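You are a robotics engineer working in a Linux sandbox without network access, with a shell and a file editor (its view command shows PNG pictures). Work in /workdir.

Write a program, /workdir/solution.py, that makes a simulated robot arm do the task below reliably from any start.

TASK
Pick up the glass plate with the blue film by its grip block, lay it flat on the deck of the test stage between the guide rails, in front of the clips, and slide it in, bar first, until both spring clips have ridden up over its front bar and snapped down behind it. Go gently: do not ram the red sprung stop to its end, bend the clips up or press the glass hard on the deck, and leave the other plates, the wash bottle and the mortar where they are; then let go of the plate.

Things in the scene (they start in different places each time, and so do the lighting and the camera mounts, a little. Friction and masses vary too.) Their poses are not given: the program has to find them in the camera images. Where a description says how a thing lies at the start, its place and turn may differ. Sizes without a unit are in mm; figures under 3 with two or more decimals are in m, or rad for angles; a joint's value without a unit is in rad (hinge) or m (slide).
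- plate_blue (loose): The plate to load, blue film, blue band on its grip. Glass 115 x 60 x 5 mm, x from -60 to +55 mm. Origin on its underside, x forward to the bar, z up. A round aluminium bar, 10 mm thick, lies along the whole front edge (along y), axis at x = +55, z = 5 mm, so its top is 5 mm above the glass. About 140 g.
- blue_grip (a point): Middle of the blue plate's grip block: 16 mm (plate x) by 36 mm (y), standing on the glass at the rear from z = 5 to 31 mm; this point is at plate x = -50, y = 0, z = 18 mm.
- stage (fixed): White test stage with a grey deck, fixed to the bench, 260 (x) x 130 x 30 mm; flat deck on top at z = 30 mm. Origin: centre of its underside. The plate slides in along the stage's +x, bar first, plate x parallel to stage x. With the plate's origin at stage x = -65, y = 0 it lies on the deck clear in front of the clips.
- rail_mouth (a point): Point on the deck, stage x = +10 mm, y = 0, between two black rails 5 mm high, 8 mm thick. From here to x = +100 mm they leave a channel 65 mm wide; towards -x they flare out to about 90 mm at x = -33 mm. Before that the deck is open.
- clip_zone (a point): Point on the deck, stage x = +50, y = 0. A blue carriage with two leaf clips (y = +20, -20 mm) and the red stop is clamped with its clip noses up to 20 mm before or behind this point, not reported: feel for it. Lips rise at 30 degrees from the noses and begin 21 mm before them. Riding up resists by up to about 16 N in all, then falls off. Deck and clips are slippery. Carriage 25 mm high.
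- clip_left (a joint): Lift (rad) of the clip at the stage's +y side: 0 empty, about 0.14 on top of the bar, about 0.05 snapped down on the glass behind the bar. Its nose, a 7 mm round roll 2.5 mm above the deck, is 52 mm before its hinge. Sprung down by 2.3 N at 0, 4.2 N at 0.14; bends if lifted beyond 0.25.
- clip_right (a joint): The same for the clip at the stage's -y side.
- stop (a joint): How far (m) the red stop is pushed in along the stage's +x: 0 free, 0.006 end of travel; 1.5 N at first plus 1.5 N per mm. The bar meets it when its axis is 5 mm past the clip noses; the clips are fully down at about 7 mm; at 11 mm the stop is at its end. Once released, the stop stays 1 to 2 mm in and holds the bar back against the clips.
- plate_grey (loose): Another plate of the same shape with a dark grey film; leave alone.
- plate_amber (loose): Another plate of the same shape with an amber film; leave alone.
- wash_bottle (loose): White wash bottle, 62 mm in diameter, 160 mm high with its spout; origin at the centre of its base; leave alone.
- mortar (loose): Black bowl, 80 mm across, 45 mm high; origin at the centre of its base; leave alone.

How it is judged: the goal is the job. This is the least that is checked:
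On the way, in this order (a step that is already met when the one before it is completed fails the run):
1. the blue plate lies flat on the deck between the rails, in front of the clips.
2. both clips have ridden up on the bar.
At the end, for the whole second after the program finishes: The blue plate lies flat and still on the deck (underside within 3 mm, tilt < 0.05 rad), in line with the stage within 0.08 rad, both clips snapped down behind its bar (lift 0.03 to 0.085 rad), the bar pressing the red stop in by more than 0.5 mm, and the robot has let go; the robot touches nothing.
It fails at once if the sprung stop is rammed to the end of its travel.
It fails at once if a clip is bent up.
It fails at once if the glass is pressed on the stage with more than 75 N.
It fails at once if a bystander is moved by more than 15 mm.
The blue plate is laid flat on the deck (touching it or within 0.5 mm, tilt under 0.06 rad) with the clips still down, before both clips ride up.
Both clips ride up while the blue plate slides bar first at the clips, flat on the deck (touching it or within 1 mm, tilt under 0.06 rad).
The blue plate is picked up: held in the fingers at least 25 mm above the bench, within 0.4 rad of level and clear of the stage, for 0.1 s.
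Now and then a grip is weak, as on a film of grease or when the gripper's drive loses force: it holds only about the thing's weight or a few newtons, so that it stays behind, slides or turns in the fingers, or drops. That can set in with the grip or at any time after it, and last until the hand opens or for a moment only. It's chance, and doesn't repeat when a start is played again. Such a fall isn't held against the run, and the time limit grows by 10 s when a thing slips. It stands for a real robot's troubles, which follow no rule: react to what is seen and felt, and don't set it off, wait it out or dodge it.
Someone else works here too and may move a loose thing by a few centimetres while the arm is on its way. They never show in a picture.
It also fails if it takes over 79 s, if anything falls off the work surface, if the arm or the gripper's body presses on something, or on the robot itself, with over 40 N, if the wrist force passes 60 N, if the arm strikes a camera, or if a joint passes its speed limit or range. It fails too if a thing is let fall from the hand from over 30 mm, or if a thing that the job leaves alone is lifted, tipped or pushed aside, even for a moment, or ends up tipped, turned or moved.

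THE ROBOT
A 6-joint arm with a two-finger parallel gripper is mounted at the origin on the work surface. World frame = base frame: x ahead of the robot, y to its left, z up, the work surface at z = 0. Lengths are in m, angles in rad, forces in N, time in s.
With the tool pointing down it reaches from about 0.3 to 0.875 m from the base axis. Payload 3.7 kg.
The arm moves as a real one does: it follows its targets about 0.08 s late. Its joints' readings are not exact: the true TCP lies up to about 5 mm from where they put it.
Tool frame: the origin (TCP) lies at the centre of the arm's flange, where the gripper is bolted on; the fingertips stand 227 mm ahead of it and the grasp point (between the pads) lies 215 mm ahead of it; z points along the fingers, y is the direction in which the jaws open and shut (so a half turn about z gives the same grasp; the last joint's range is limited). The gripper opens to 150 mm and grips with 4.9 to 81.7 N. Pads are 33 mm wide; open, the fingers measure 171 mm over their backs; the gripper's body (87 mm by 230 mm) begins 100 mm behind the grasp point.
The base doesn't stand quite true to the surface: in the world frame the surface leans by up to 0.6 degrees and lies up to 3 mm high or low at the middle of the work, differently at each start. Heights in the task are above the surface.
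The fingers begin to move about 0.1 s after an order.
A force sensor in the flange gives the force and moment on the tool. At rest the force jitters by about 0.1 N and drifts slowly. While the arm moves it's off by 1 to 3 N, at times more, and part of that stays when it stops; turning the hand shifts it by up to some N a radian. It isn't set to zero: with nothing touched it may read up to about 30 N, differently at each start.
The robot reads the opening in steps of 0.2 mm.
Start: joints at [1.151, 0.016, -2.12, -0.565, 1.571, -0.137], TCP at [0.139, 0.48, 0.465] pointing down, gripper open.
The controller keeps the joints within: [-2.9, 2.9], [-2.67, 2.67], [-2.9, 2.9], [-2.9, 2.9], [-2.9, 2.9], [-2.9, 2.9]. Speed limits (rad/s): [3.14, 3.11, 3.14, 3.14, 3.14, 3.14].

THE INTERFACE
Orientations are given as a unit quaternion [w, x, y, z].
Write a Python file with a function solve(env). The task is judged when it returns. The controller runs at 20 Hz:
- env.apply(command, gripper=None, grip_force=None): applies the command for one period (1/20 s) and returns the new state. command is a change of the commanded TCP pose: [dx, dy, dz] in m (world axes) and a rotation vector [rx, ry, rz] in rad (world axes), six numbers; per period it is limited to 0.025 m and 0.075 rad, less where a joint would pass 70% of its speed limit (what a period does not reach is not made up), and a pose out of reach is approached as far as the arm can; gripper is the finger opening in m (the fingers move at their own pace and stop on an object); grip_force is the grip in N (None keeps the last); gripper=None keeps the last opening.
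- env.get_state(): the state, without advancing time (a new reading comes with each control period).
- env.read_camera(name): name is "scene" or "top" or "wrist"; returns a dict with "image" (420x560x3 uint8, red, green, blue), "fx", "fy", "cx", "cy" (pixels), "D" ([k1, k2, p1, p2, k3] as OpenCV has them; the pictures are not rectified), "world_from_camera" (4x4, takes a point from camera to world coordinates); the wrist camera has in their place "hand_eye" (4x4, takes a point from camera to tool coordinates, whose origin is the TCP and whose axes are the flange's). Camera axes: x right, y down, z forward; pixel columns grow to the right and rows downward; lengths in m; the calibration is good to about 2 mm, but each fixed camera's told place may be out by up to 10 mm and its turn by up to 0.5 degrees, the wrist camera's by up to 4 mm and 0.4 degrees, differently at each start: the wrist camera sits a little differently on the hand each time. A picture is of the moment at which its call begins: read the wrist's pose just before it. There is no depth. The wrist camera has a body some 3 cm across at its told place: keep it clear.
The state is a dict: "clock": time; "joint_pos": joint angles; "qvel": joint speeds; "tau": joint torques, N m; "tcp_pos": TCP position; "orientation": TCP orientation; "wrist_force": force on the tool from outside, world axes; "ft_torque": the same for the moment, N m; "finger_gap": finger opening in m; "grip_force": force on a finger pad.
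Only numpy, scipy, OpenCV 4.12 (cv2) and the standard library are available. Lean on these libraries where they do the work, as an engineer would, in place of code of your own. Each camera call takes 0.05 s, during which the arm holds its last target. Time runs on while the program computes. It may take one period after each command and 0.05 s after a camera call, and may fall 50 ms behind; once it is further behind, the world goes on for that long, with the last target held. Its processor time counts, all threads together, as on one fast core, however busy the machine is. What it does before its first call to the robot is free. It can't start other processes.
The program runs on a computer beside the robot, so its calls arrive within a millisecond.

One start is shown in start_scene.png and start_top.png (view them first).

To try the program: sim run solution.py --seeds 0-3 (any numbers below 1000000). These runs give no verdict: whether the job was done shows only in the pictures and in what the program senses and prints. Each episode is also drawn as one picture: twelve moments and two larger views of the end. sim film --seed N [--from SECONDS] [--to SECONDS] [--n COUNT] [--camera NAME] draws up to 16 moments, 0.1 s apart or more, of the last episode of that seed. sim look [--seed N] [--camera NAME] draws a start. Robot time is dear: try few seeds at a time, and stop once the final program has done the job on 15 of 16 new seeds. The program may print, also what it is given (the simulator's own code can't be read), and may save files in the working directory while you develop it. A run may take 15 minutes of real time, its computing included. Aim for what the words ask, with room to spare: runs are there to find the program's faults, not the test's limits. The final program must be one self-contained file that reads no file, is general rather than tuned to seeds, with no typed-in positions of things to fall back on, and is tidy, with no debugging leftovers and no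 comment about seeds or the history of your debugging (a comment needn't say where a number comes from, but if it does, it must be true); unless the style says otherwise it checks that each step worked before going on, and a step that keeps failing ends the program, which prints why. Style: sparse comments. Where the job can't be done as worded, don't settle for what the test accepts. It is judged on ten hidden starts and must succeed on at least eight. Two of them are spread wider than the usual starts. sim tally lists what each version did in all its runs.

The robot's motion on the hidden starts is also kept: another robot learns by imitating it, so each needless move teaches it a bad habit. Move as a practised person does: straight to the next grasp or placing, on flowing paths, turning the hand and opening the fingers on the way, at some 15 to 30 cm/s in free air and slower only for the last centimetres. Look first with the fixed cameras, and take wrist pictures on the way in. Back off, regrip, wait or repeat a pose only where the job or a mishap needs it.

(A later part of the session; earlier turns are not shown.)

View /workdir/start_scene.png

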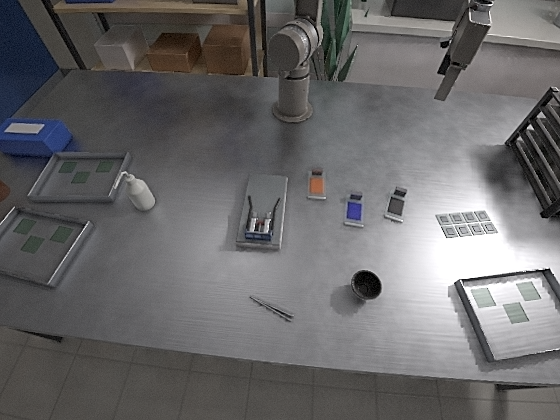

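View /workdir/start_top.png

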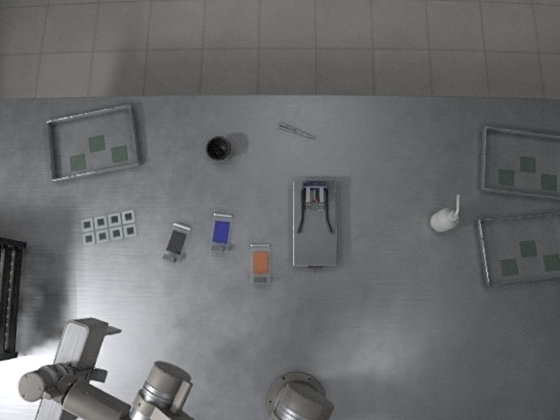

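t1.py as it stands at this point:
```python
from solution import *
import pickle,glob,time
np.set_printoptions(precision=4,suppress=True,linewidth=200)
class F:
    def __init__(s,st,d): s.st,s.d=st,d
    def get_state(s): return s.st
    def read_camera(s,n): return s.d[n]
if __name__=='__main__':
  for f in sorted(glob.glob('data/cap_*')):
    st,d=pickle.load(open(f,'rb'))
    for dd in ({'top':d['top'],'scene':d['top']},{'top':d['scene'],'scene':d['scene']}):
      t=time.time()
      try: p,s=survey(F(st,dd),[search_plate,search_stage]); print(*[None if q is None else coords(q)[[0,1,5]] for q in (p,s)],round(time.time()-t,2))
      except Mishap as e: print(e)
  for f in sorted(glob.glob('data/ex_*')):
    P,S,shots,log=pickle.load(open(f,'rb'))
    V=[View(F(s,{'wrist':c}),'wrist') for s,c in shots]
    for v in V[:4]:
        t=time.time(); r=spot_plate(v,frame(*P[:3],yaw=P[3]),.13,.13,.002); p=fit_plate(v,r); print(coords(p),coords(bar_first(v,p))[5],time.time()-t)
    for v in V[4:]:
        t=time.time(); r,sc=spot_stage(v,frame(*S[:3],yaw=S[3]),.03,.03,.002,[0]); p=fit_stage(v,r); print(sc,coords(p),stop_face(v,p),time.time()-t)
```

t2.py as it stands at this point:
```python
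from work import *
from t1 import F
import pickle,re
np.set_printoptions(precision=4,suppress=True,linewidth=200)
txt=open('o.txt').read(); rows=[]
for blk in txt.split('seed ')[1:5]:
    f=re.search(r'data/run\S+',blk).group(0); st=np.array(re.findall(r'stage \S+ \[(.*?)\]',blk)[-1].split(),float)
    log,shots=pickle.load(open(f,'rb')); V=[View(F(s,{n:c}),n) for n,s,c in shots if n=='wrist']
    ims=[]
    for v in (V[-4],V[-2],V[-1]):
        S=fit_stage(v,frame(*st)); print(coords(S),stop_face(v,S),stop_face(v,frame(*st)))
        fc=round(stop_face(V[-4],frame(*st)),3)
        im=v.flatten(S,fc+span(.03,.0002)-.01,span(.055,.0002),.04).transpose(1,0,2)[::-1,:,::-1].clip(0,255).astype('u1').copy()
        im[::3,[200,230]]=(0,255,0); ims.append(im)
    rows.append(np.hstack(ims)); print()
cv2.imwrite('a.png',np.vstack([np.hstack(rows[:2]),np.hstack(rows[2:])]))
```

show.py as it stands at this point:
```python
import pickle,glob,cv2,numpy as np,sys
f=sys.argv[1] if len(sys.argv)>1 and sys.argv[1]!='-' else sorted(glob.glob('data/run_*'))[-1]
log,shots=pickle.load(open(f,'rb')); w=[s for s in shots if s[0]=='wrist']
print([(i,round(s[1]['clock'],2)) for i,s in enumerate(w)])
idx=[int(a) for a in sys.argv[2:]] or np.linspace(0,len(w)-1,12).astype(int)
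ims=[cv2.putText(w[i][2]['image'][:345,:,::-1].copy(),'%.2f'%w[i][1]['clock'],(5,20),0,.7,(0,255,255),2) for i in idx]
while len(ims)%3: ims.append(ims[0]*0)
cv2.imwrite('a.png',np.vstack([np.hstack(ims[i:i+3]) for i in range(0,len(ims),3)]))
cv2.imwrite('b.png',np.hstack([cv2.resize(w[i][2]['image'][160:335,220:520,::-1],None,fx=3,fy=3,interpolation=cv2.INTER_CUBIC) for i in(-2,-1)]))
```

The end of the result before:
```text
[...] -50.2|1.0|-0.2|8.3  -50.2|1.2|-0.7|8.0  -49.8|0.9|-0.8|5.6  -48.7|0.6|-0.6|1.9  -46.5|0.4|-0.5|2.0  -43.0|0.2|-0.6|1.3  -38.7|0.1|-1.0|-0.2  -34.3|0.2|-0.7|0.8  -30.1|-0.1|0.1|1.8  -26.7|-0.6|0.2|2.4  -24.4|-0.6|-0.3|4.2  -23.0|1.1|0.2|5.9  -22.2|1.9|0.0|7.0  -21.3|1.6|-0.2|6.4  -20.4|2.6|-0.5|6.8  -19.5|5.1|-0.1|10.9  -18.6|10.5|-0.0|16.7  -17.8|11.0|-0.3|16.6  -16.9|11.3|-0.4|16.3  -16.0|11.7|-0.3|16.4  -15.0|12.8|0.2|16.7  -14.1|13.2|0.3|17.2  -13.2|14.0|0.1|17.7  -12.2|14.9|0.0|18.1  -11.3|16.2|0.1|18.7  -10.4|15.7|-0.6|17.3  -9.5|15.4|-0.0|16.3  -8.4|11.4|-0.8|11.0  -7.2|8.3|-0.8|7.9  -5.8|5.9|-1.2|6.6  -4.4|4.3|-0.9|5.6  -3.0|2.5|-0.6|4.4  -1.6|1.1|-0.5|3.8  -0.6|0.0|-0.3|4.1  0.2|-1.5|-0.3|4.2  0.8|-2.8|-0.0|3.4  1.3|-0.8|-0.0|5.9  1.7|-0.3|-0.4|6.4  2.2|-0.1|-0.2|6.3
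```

```bash
cd /workdir; cp o.txt o3.txt; awk '/^seed 9:/,/data/' o.txt | grep hand; cat > t3.py <<'E'
from work import *
from t1 import F
import pickle,re
np.set_printoptions(precision=4,suppress=True,linewidth=200)
txt=open('o3.txt').read(); ims=[]
for blk in re.split(r'seed \d+: ',txt)[1:]:
    f=re.search(r'data/run\S+',blk).group(0); t,st=re.findall(r'stage (\S+) \(array\(\[(.*?)\]',blk)[-1]; st=np.array(st.split(','),float)
    log,shots=pickle.load(open(f,'rb')); v=[View(F(s,{n:c}),n) for n,s,c in shots if n=='wrist' and abs(s['clock']-float(t))<.02][0]
    S=frame(*st); edges = RAIL_EDGES.copy()
    camera = relative(S, v.camera)[:3, 3]
    edges[((camera - edges[:, :3]) * edges[:, 3:]).sum(1) > 0, 2] = DECK
    pose, good = fit_edges(v, -brightness(v.image), S, edges, (5, 3, 2), 0.04, LEVEL_AXES); print(st,coords(pose))
    im=cv2.resize(v.image[140:340,210:560,::-1].astype('u1'),None,fx=2.6,fy=2.6,interpolation=cv2.INTER_CUBIC)
    for p,g in zip(v.project(pose,edges[:,:3]),good): cv2.circle(im,tuple(np.rint((p-[210,140]+.5)*2.6-.5).astype(int)),1,(0,255,0) if g else (0,0,255),-1)
    ims.append(im)
cv2.imwrite('a.png',np.vstack([np.hstack(ims[i:i+2]) for i in range(0,8,2)]))
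E
python3 t3.py
```

View /workdir/a.png

```text
      hand 4.08 [ 0.1 -0.2 -0.4  3.1  1.   1.4]
      hand 4.28 [ 0.2 -0.2 -0.4  5.4  4.4  0.9]
      hand 4.47 [ 0.2 -0.4 -0.9  4.5  2.5  1.7]
      hand 4.67 [ 0.2 -0.4 -0.9  4.1  3.1  1. ]
      hand 4.88 [ 0.2 -0.4 -0.8  1.6  4.4  0.9]
      hand 5.08 [ 0.2  1.6 -4.6 13.8  9.2 -2.6]
      hand 5.28 [-0.   0.   0.1 19.7 10.  -0.7]
      hand 5.47 [-0.  -0.  -0.1 16.3  7.8 -0.3]
      hand 5.67 [ 0.  -0.1 -0.2 18.   6.6 -0.9]
      hand 5.88 [-0.  -0.1 -0.  13.8 10.2 -1.2]
      hand 6.08 [-0.1  0.1  0.4 19.6  8.5 -0.8]
      hand 6.28 [-0.1  0.1  0.3 20.9  7.9 -2. ]
      hand 6.47 [-0.  -0.   0.  17.1  2.6 -0.6]
      hand 6.67 [-0.  -0.   0.  17.8  4.6  0.1]
      hand 7.38 [-0.1  0.   0.2 21.6  0.9  1.5]
[ 0.6214  0.0146 -0.0026  0.      0.     -0.1471] [ 0.6302  0.0111 -0.0116  0.      0.     -0.1266]
[ 0.5958 -0.0465  0.0024  0.      0.     -0.0675] [ 0.5966 -0.0471  0.0006  0.      0.     -0.0646]
[ 0.5961 -0.1972 -0.0024  0.      0.      0.1781] [ 0.5964 -0.1973 -0.0033  0.      0.      0.1759]
[ 0.4815 -0.0997 -0.0084  0.      0.     -0.2773] [ 0.4815 -0.0997 -0.0084  0.      0.     -0.2773]
[ 0.6151 -0.1218 -0.0004  0.      0.     -0.1428] [ 0.6182 -0.1234 -0.0042  0.      0.     -0.1354]
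[ 0.5212 -0.2147 -0.0023  0.      0.      0.2117] [ 0.5259 -0.2152 -0.0072  0.      0.      0.2183]
[ 0.5261 -0.1605 -0.0003  0.      0.     -0.2795] [ 0.5322 -0.1642 -0.0074  0.      0.     -0.2694]
[ 0.5937 -0.0649  0.003   0.      0.     -0.1002] [ 0.5988 -0.0669 -0.0021  0.      0.     -0.089 ]
```

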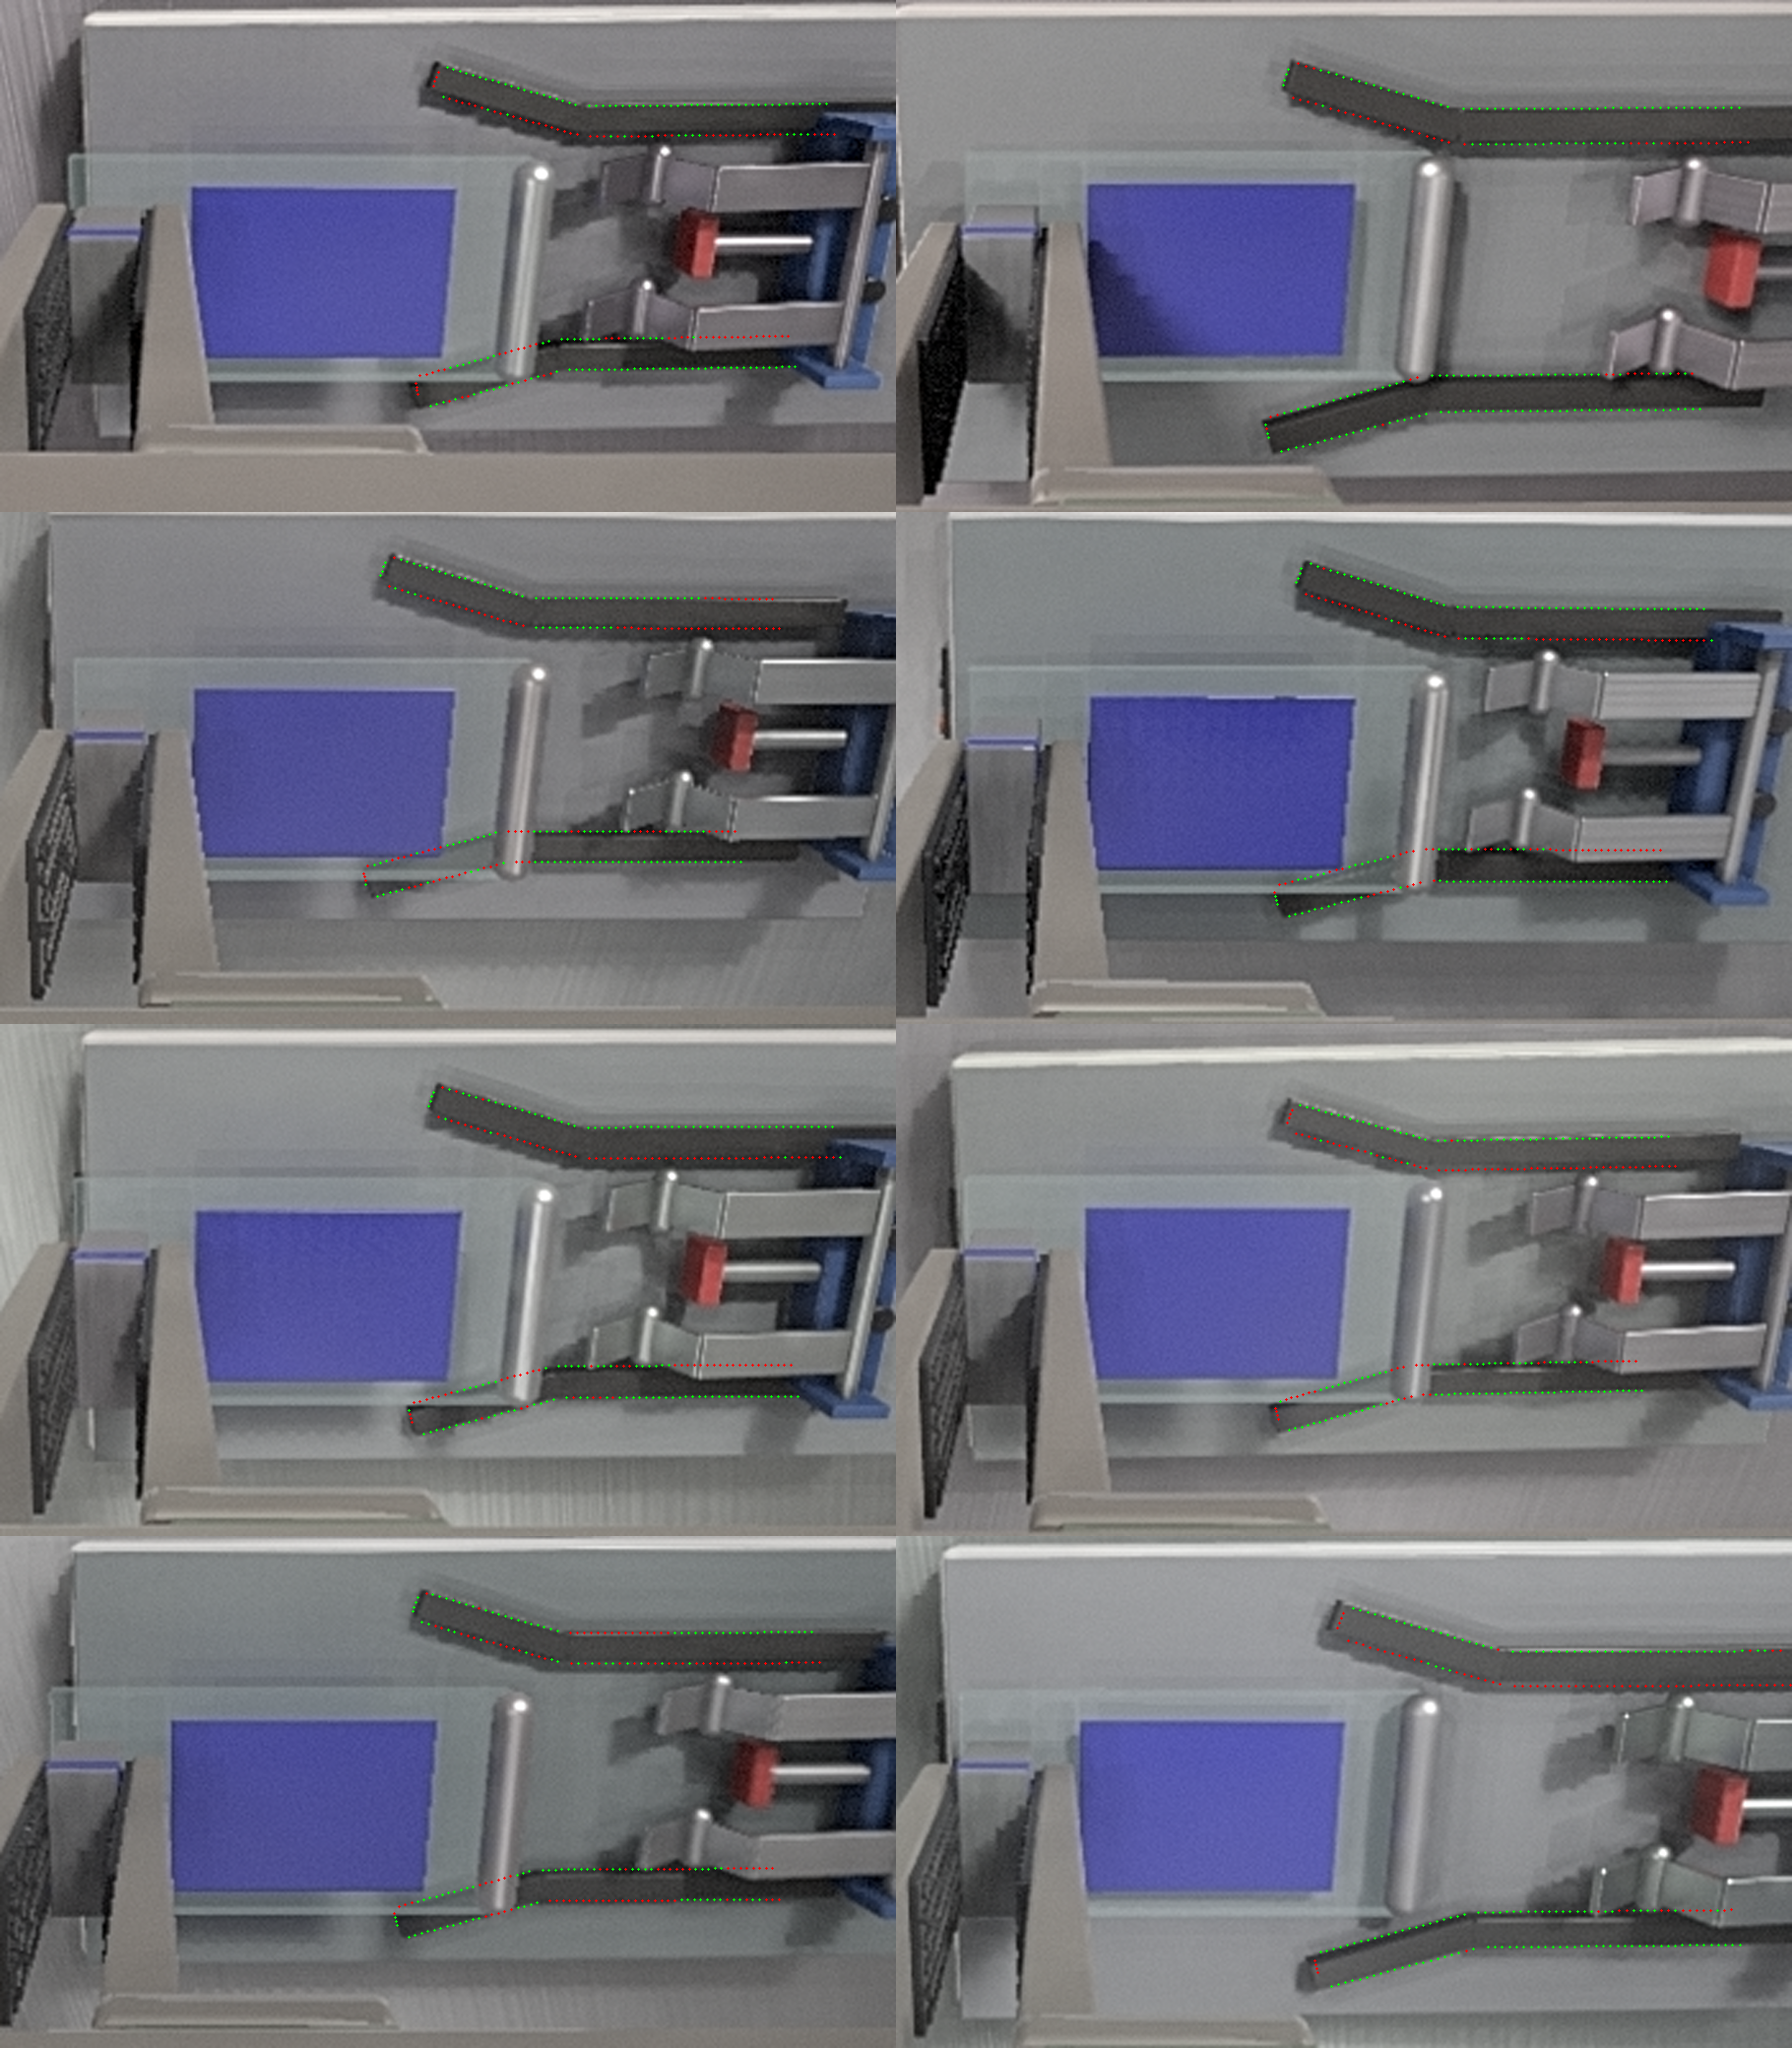

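```bash
cd /workdir; cat > t4.py <<'E'
from work import *
from t1 import F
import pickle,glob,sys
np.set_printoptions(precision=1,suppress=True,linewidth=220)
def fs(v,S,Y,free=LEVEL_AXES):
    E=np.vstack([RAIL_EDGES,outline([(.1,Y),(-.12,Y)],DECK,.002)])
    camera = relative(S, v.camera)[:3, 3]
    seen=((camera - E[:, :3]) * E[:, 3:]).sum(1) > 0
    E[seen&(E[:,1]<0),2]=DECK
    E[seen&(E[:,1]>0)&(E[:,2]>DECK),2]=.034
    n=len(RAIL_EDGES)
    pose, good = fit_edges(v, -brightness(v.image), S, E, (6,4, 3, 2), 0.04, free)
    return pose,good[n:].mean(),good[:n].mean(),good[:n][E[:n,0]<.01].mean()
Y=float(sys.argv[1])
for f in sorted(glob.glob('data/run_*')):
    log,shots=pickle.load(open(f,'rb')); V=[(s,View(F(s,{n:c}),n)) for n,s,c in shots if n!='scene']
    S=search_stage(V[0][1]); held=[(s,v) for s,v in V[1:] if s['finger_gap']<.018]
    H=relative(held[0][1].hand,fit_plate(held[0][1],spot_plate(held[0][1],upright(held[0][1].hand)@frame(.05,0,-.023),.1,.1,.002)))
    H=upright(H); S[2,3]=(held[0][1].hand@H)[2,3]
    near=[(s,v) for s,v in held if np.hypot(*(place(S,[LAY_X,0,0])-place(v.hand@H,[0,0,0]))[:2])<.06]
    zt=min((v.hand@H)[2,3] for s,v in near)-DECK
    out=[];ref=None
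    for s,v in (near[-5:]+V[-1:])[::-1]:
        g,sc=spot_stage(v,S,.03,.03,.002,span(.06,.03)); p,a,b,c=fs(v,g,Y)
        if ref is None: ref=p.copy(); ref[2,3]=zt
        out.append('%s %d/%d/%d'%((coords(relative(ref,p))*1e3)[[0,1,2,5]],a*10,b*10,c*10))
    print(f[-8:-4],' | '.join(out[::-1]))
E
python3 t4.py 0.065; echo; python3 t4.py 0.064
```

```text
0966 [ 15.2   4.7  -0.6 -51.6] 1/2/2 | [ 4.8  0.2 -5.9 -1.3] 10/3/3 | [ 4.1  0.5 -5.7 -1.7] 9/4/4 | [ 5.7  0.2 -5.6 -3.6] 9/4/4 | [ 0.   0.  -5.9 -0. ] 10/3/3
4153 [ 1.3  4.1 14.8 -0.8] 7/1/1 | [ 0.4  0.2 -3.7  0.3] 10/4/4 | [ 6.1  0.4 -3.6  0.8] 10/2/2 | [ 0.9  0.2 -3.8  1.8] 10/4/4 | [ 1.   0.1 -2.9  1.6] 9/4/6 | [ 0.   0.  -4.3  0. ] 10/3/3
3407 [ 21.2  -3.9 -18.6   3.1] 4/1/0 | [ 1.5  0.6 -4.2  2.2] 10/5/6 | [ 2.2  0.5 -4.8  2.1] 10/5/6 | [ 0.2  0.4 -4.4  2.6] 9/4/3 | [-0.2  0.2 -4.   2.4] 9/4/4 | [ 0.   0.  -5.6 -0. ] 10/3/2
6716 [ 7.7 -0.5 -7.7 -1.8] 10/1/3 | [ 1.4  0.7 -4.8  0.2] 9/4/4 | [ 3.3  0.4 -5.5 -2.3] 10/4/4 | [ 4.2  0.3 -5.  -2.2] 9/4/5 | [ 0.  0. -5.  0.] 9/5/3
4246 [ 0.8 -0.4 -5.   1.4] 10/4/4 | [ 2.5 -0.2 -5.7  2.9] 10/3/3 | [ 3.5  0.1 -5.1 -1.3] 10/4/4 | [ 1.7 -0.2 -4.8 -0.2] 9/4/5 | [ 2.8 -0.2 -4.5 -0.3] 8/4/4 | [ 0.   0.  -5.5  0. ] 10/4/2
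2129 [ 2.7  0.1 -6.8  1.6] 10/4/4 | [ 2.6 -0.  -7.1 -0.9] 9/3/4 | [ 1.8 -0.1 -6.3  0.7] 9/4/4 | [ 3.  -0.3 -6.3  0.4] 9/3/5 | [ 2.5 -0.3 -5.9  1. ] 8/4/6 | [ 0.   0.  -6.8  0. ] 10/4/4
0974 [-3.4  0.2 -3.7  2.6] 9/3/4 | [-3.4  0.6 -4.2  0.8] 10/3/3 | [-3.3  0.9 -3.3  5.1] 9/3/3 | [-3.3  0.6 -3.2 -0.1] 9/5/6 | [ 0.  -0.  -4.8 -0. ] 10/4/2
9709 [ 5.6  0.3 -5.7 -1.2] 9/3/3 | [ 6.3  0.6 -5.8 -1.6] 9/3/2 | [ 6.2  0.6 -5.6 -0.1] 9/4/2 | [ 6.   0.4 -5.7 -0.6] 9/4/3 | [ 4.8  0.5 -5.  -0.6] 9/4/4 | [-0.   0.  -5.3 -0. ] 10/4/3
0084 [ 14.8   4.1   0.9 -55.4] 1/2/2 | [ 1.6 -0.3 -4.3  3. ] 10/4/4 | [19.9  0.4 -4.4  2.2] 10/3/1 | [ 2.   0.2 -4.1  3.4] 10/4/4 | [ 1.8 -0.1 -3.2  0.3] 9/5/6 | [-0.  -0.  -4.5 -0. ] 10/5/5
8753 [ 3.3 -0.2 -6.8 -0.4] 9/4/4 | [ 1.8  0.4 -6.2 -0.9] 9/4/4 | [ 3.   0.4 -6.2 -2.3] 10/4/3 | [ 3.5  0.3 -6.  -2. ] 9/4/5 | [ 3.5  0.3 -5.5 -0.3] 9/4/5 | [ 0.   0.  -6.2 -0. ] 10/4/4
6802 [ 4.3 -0.4 -6.8  1.2] 10/5/5 | [ 1.3  0.4 -5.   0.8] 10/3/3 | [ 5.3 -0.1 -7.   0.3] 10/4/4 | [ 4.7  0.1 -5.5  2.2] 9/4/4 | [ 2.3 -0.1 -4.3  1.5] 7/4/5 | [ 0.   0.  -5.4 -0. ] 10/3/3
6975 [ 1.7 -0.4 -4.3 -1.3] 10/4/4 | [ 0.8  0.3 -3.9  0.3] 10/4/3 | [ 5.   0.4 -4.4  0.4] 9/3/2 | [ 1.2  0.4 -4.5 -0.8] 10/4/4 | [ 0.8  0.2 -2.8 -0.5] 9/5/6 | [-0.   0.  -5.1  0. ] 10/4/3
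3518 [ 1.1 -0.8 -5.5 -1. ] 9/5/5 | [ 0.8 -0.1 -5.4 -0.3] 10/5/5 | [ 1.3 -0.1 -5.4 -2.4] 10/4/4 | [-0.8  0.2 -3.9  2.7] 6/6/5 | [ 1.7 -0.2 -4.8  0.6] 9/5/6 | [ 0.   0.  -5.3 -0. ] 10/3/3
7770 [ 2.2 -0.2 -6.8  2.3] 10/5/4 | [ 2.4  0.2 -6.8  1.9] 10/4/4 | [ 2.4  0.2 -7.2  0.3] 9/4/4 | [ 2.4 -0.2 -6.8  1.2] 9/5/4 | [ 1.2 -0.3 -5.7  2.3] 8/4/5 | [ 0.  -0.  -6.8 -0. ] 10/5/4
6166 [ 6.4  0.5 -5.1 -3.2] 9/3/2 | [ 2.7  0.6 -4.6 -0.9] 9/4/2 | [ 5.1  0.4 -5.  -2.7] 9/4/4 | [ 4.5  0.2 -4.5 -2.6] 8/4/4 | [ 4.8  0.2 -4.5 -3.5] 9/4/4 | [ 0.  -0.  -4.4 -0. ] 10/5/3
1795 [ -0.6  -3.4  -0.6 -10.4] 7/3/3 | [ 5.5 -0.5 -4.3 -3.6] 9/3/2 | [ 6.5  0.2 -4.2 -1.4] 9/3/2 | [ 1.6  0.1 -4.5 -2.2] 10/4/5 | [ 1.4  0.  -2.9 -0. ] 9/5/6 | [-0.   0.  -4.1 -0. ] 9/4/4
3725 [ 3.1 -0.7 -7.7  0.7] 10/4/4 | [-0.1  0.1 -6.3  1.1] 8/3/3 | [ 3.1  0.1 -6.9  0.6] 8/5/4 | [ 3.5 -0.3 -6.4  0.2] 8/5/5 | [ 3.  -0.3 -6.   1. ] 8/6/6 | [ 0.   0.  -6.9 -0. ] 9/6/4
6798 [ 1.9 -0.4 -6.8  1.5] 8/4/6 | [ 1.9 -0.1 -6.4  3. ] 9/3/3 | [ 1.8 -0.  -6.5  2. ] 10/3/4 | [ 0.4  0.1 -5.8  3.5] 9/3/3 | [-1.1 -0.2 -4.7  3.6] 8/4/6 | [ 0. -0. -7. -0.] 10/4/4
4554 [ 1.   0.1 -4.9  1.1] 9/5/5 | [ 2.1  0.2 -5.8 -0. ] 10/3/4 | [ 2.1  0.2 -5.9  0.1] 10/4/5 | [ 2.   0.  -5.4  0. ] 10/4/5 | [ 2.   0.  -4.6  0.4] 8/5/6 | [ 0.  0. -5. -0.] 10/3/3
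8082 [  1.6  -6.6 -14.3  -0.4] 7/3/4 | [-1.9 -0.9 -5.7 -0.9] 9/1/3 | [ 2.1 -0.1 -7.4 -1.7] 10/4/5 | [ 2.5  0.1 -8.3 -1.4] 10/3/5 | [ 2.6  0.2 -6.1  0.1] 7/4/6 | [-0.   0.  -7.2 -0. ] 9/4/4
0515 [ 14.9   4.2   0.4 -49.2] 1/2/2 | [ 6.1 -0.2 -5.1  0.1] 10/5/5 | [ 5.5 -0.1 -4.9 -0.2] 10/5/5 | [ 4.8 -0.1 -4.6  0.3] 9/4/4 | [ 4.5 -0.3 -3.8  0.7] 8/5/6 | [ 0.   0.  -2.7 -0. ] 9/2/2

0966 [ 12.2   4.8   1.9 -48.8] 1/2/2 | [ 0.6  0.3 -3.1  0.9] 9/4/4 | [ 1.1  0.5 -2.9 -0.3] 10/5/5 | [ 2.6  0.2 -3.1 -2.2] 9/5/6 | [-0.   0.  -2.7 -0. ] 10/4/5
4153 [-2.2  4.5 17.3 -0.6] 7/1/0 | [-0.6  0.3 -1.2  0.7] 10/4/3 | [-0.6  0.3 -1.2  1.2] 10/4/2 | [ 0.2  0.3 -1.5  2.7] 10/5/4 | [ 0.5  0.2 -0.9  2. ] 9/5/5 | [ 0.   0.  -1.8 -0. ] 10/5/4
3407 [28.7 -0.6 -8.   3.5] 4/1/0 | [ 0.1  0.9 -1.4  2. ] 10/5/5 | [ 0.5  0.6 -2.   2. ] 10/5/6 | [ 0.6  0.4 -2.2  1.5] 10/5/5 | [ 1.   0.2 -2.1  1.6] 9/6/6 | [ 0.   0.  -2.8  0. ] 10/5/5
6716 [ 3.   0.1 -3.2 -1.7] 10/2/3 | [ 0.6  0.7 -2.4 -0. ] 9/5/3 | [ 1.   0.4 -2.8 -2. ] 10/4/4 | [ 3.2  0.3 -3.  -2. ] 9/5/6 | [ 0.   0.  -2.3 -0. ] 9/5/3
4246 [ 0.1 -0.3 -2.5  1.8] 10/5/5 | [ 0.3 -0.1 -3.   3.3] 10/5/4 | [ 0.6  0.1 -2.5 -0.5] 10/6/5 | [ 0.9 -0.2 -2.6 -0. ] 9/6/5 | [ 1.  -0.1 -2.1  0.7] 8/5/6 | [-0.   0.  -2.8  0. ] 10/6/5
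2129 [ 1.7 -0.  -3.8  1.7] 10/5/4 | [ 1.9 -0.  -4.  -0. ] 10/4/4 | [ 1.5 -0.2 -3.6  1.1] 10/5/4 | [ 2.2 -0.2 -3.6  1.3] 9/5/5 | [ 2.5 -0.3 -3.3  1.7] 8/6/6 | [-0.   0.  -3.2 -0. ] 10/4/5
0974 [ 0.6  0.4 -1.2  2.8] 8/4/5 | [ 0.2  0.5 -1.7  0.8] 10/3/4 | [-0.3  1.  -0.4  6.3] 9/4/4 | [ 0.6  0.6 -1.2  0.1] 9/4/5 | [-0.   0.  -1.9 -0. ] 10/4/4
9709 [ 1.4  0.5 -3.   0.8] 9/5/5 | [ 2.2  0.6 -3.2 -0. ] 9/4/4 | [ 0.2  0.8 -2.2  4.2] 8/6/3 | [ 2.2  0.5 -3.2  1. ] 9/6/5 | [ 2.4  0.6 -2.7  1. ] 9/6/6 | [ 0.  -0.  -2.8 -0. ] 9/4/4
0084 [ 18.9   5.2   3.7 -72.9] 1/2/2 | [-0.3 -0.3 -1.7  3.4] 10/4/4 | [20.6  0.3 -2.   2.6] 9/4/2 | [-0.4  0.1 -1.5  3.8] 10/5/4 | [ 0.2 -0.2 -1.   0.7] 9/4/5 | [ 0.  0. -2. -0.] 10/6/5
8753 [ 2.6  0.1 -4.4  0.2] 9/5/5 | [ 0.2  0.6 -3.4  0.4] 9/4/4 | [ 2.2  0.4 -3.9 -2.4] 10/4/4 | [ 1.2  0.3 -3.5 -1.3] 9/4/4 | [ 2.9  0.4 -3.5 -0.1] 9/4/6 | [ 0.   0.  -3.7 -0. ] 10/4/3
6802 [ 1.1 -0.4 -3.7  0.8] 10/5/5 | [ 0.8  0.4 -2.6  1.2] 10/4/4 | [ 2.5 -0.1 -4.4  1.1] 10/6/4 | [ 1.   0.2 -2.8  3.4] 9/4/4 | [ 1.3 -0.1 -2.2  0.9] 7/6/6 | [ 0.   0.  -2.8 -0. ] 10/5/5
6975 [-0.7 -0.4 -1.7 -0.6] 10/4/4 | [-0.9  0.2 -1.4  0.8] 10/3/3 | [-0.4  0.3 -1.6  1.2] 10/3/3 | [ 0.4  0.4 -2.3 -0.6] 10/4/5 | [-0.5  0.1 -0.7 -0. ] 9/3/4 | [-0.   0.  -2.5 -0. ] 10/5/4
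3518 [ 1.4 -0.7 -2.9 -2.9] 9/5/5 | [ 0.8 -0.2 -2.5 -0.9] 10/6/5 | [ 1.5 -0.2 -2.9 -3. ] 10/5/4 | [ 1.2 -0.2 -2.6 -2.2] 9/6/5 | [ 1.7 -0.3 -2.4 -0.5] 9/6/6 | [ 0.   0.  -2.4 -0. ] 9/4/3
7770 [ 1.6 -0.1 -3.9  2.6] 10/5/5 | [ 1.8  0.2 -3.8  1.8] 10/5/4 | [ 2.1  0.1 -4.3  0.1] 10/4/4 | [ 1.8 -0.1 -3.9  1.6] 9/5/5 | [ 2.2 -0.3 -3.4  1.9] 8/5/6 | [-0.   0.  -3.7  0. ] 10/6/5
6166 [ 2.   0.5 -2.4 -2.2] 9/4/4 | [-0.1  0.8 -1.6  1.9] 8/5/3 | [ 1.5  0.5 -2.3 -1.1] 9/5/5 | [ 2.8  0.3 -2.3 -1.4] 8/6/6 | [ 2.7  0.2 -2.2 -2. ] 9/6/6 | [ 0.  -0.  -1.9 -0. ] 10/6/4
1795 [-0.7 -3.2  1.1 -8.5] 7/2/3 | [-0.2 -0.4 -1.4 -2.4] 10/3/4 | [ 0.3  0.3 -1.5 -0.4] 10/3/2 | [ 1.   0.2 -2.2 -1.7] 9/4/3 | [ 0.4  0.1 -0.8  1.5] 8/4/5 | [ 0.  -0.  -1.6  0. ] 10/5/3
3725 [ 1.3 -0.4 -4.4  2. ] 10/5/5 | [ 1.1  0.2 -3.7  2.7] 9/5/4 | [ 1.5  0.2 -4.3  2.7] 9/5/5 | [ 2.  -0.1 -3.8  3.8] 8/6/5 | [ 2.1 -0.3 -3.8  1.7] 8/6/6 | [-0.  -0.  -4.6 -0. ] 9/6/4
6798 [ 1.   0.  -3.2  2.1] 8/4/6 | [ 1.2 -0.  -3.5  3.2] 9/4/4 | [ 1.2  0.1 -3.6  2.3] 10/3/4 | [ 1.3  0.1 -3.1  3.5] 9/5/5 | [ 1.7 -0.2 -2.9  2.9] 8/4/6 | [ 0.   0.  -3.8  0. ] 10/5/5
4554 [ 0.2  0.1 -1.9  0.1] 9/6/5 | [ 1.1  0.1 -2.8 -0.3] 10/5/5 | [ 1.   0.1 -2.9 -0. ] 10/5/4 | [ 1.3  0.  -2.6 -0.4] 10/6/6 | [ 1.3 -0.1 -2.3 -0.3] 9/6/7 | [ 0.  -0.  -1.8  0. ] 10/5/5
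8082 [  2.3  -6.2 -10.6  -2.8] 7/3/2 | [ 1.4 -0.9 -4.1 -0.7] 9/3/5 | [ 1.4 -0.  -4.5 -0.9] 10/5/5 | [ 1.5  0.2 -4.8 -0.6] 10/4/6 | [ 2.7  0.2 -3.6  0.4] 8/5/7 | [ 0.  -0.  -3.8 -0. ] 9/5/5
0515 [ 11.5   4.2   2.5 -49.4] 1/2/2 | [ 1.  -0.1 -2.3  0.7] 10/6/6 | [ 0.7 -0.  -2.1  0.7] 9/5/5 | [ 1.2 -0.2 -2.2  0.7] 9/6/6 | [ 1.4 -0.4 -1.8  0.5] 8/6/7 | [ 0.  0. -1. -0.] 9/5/4
```

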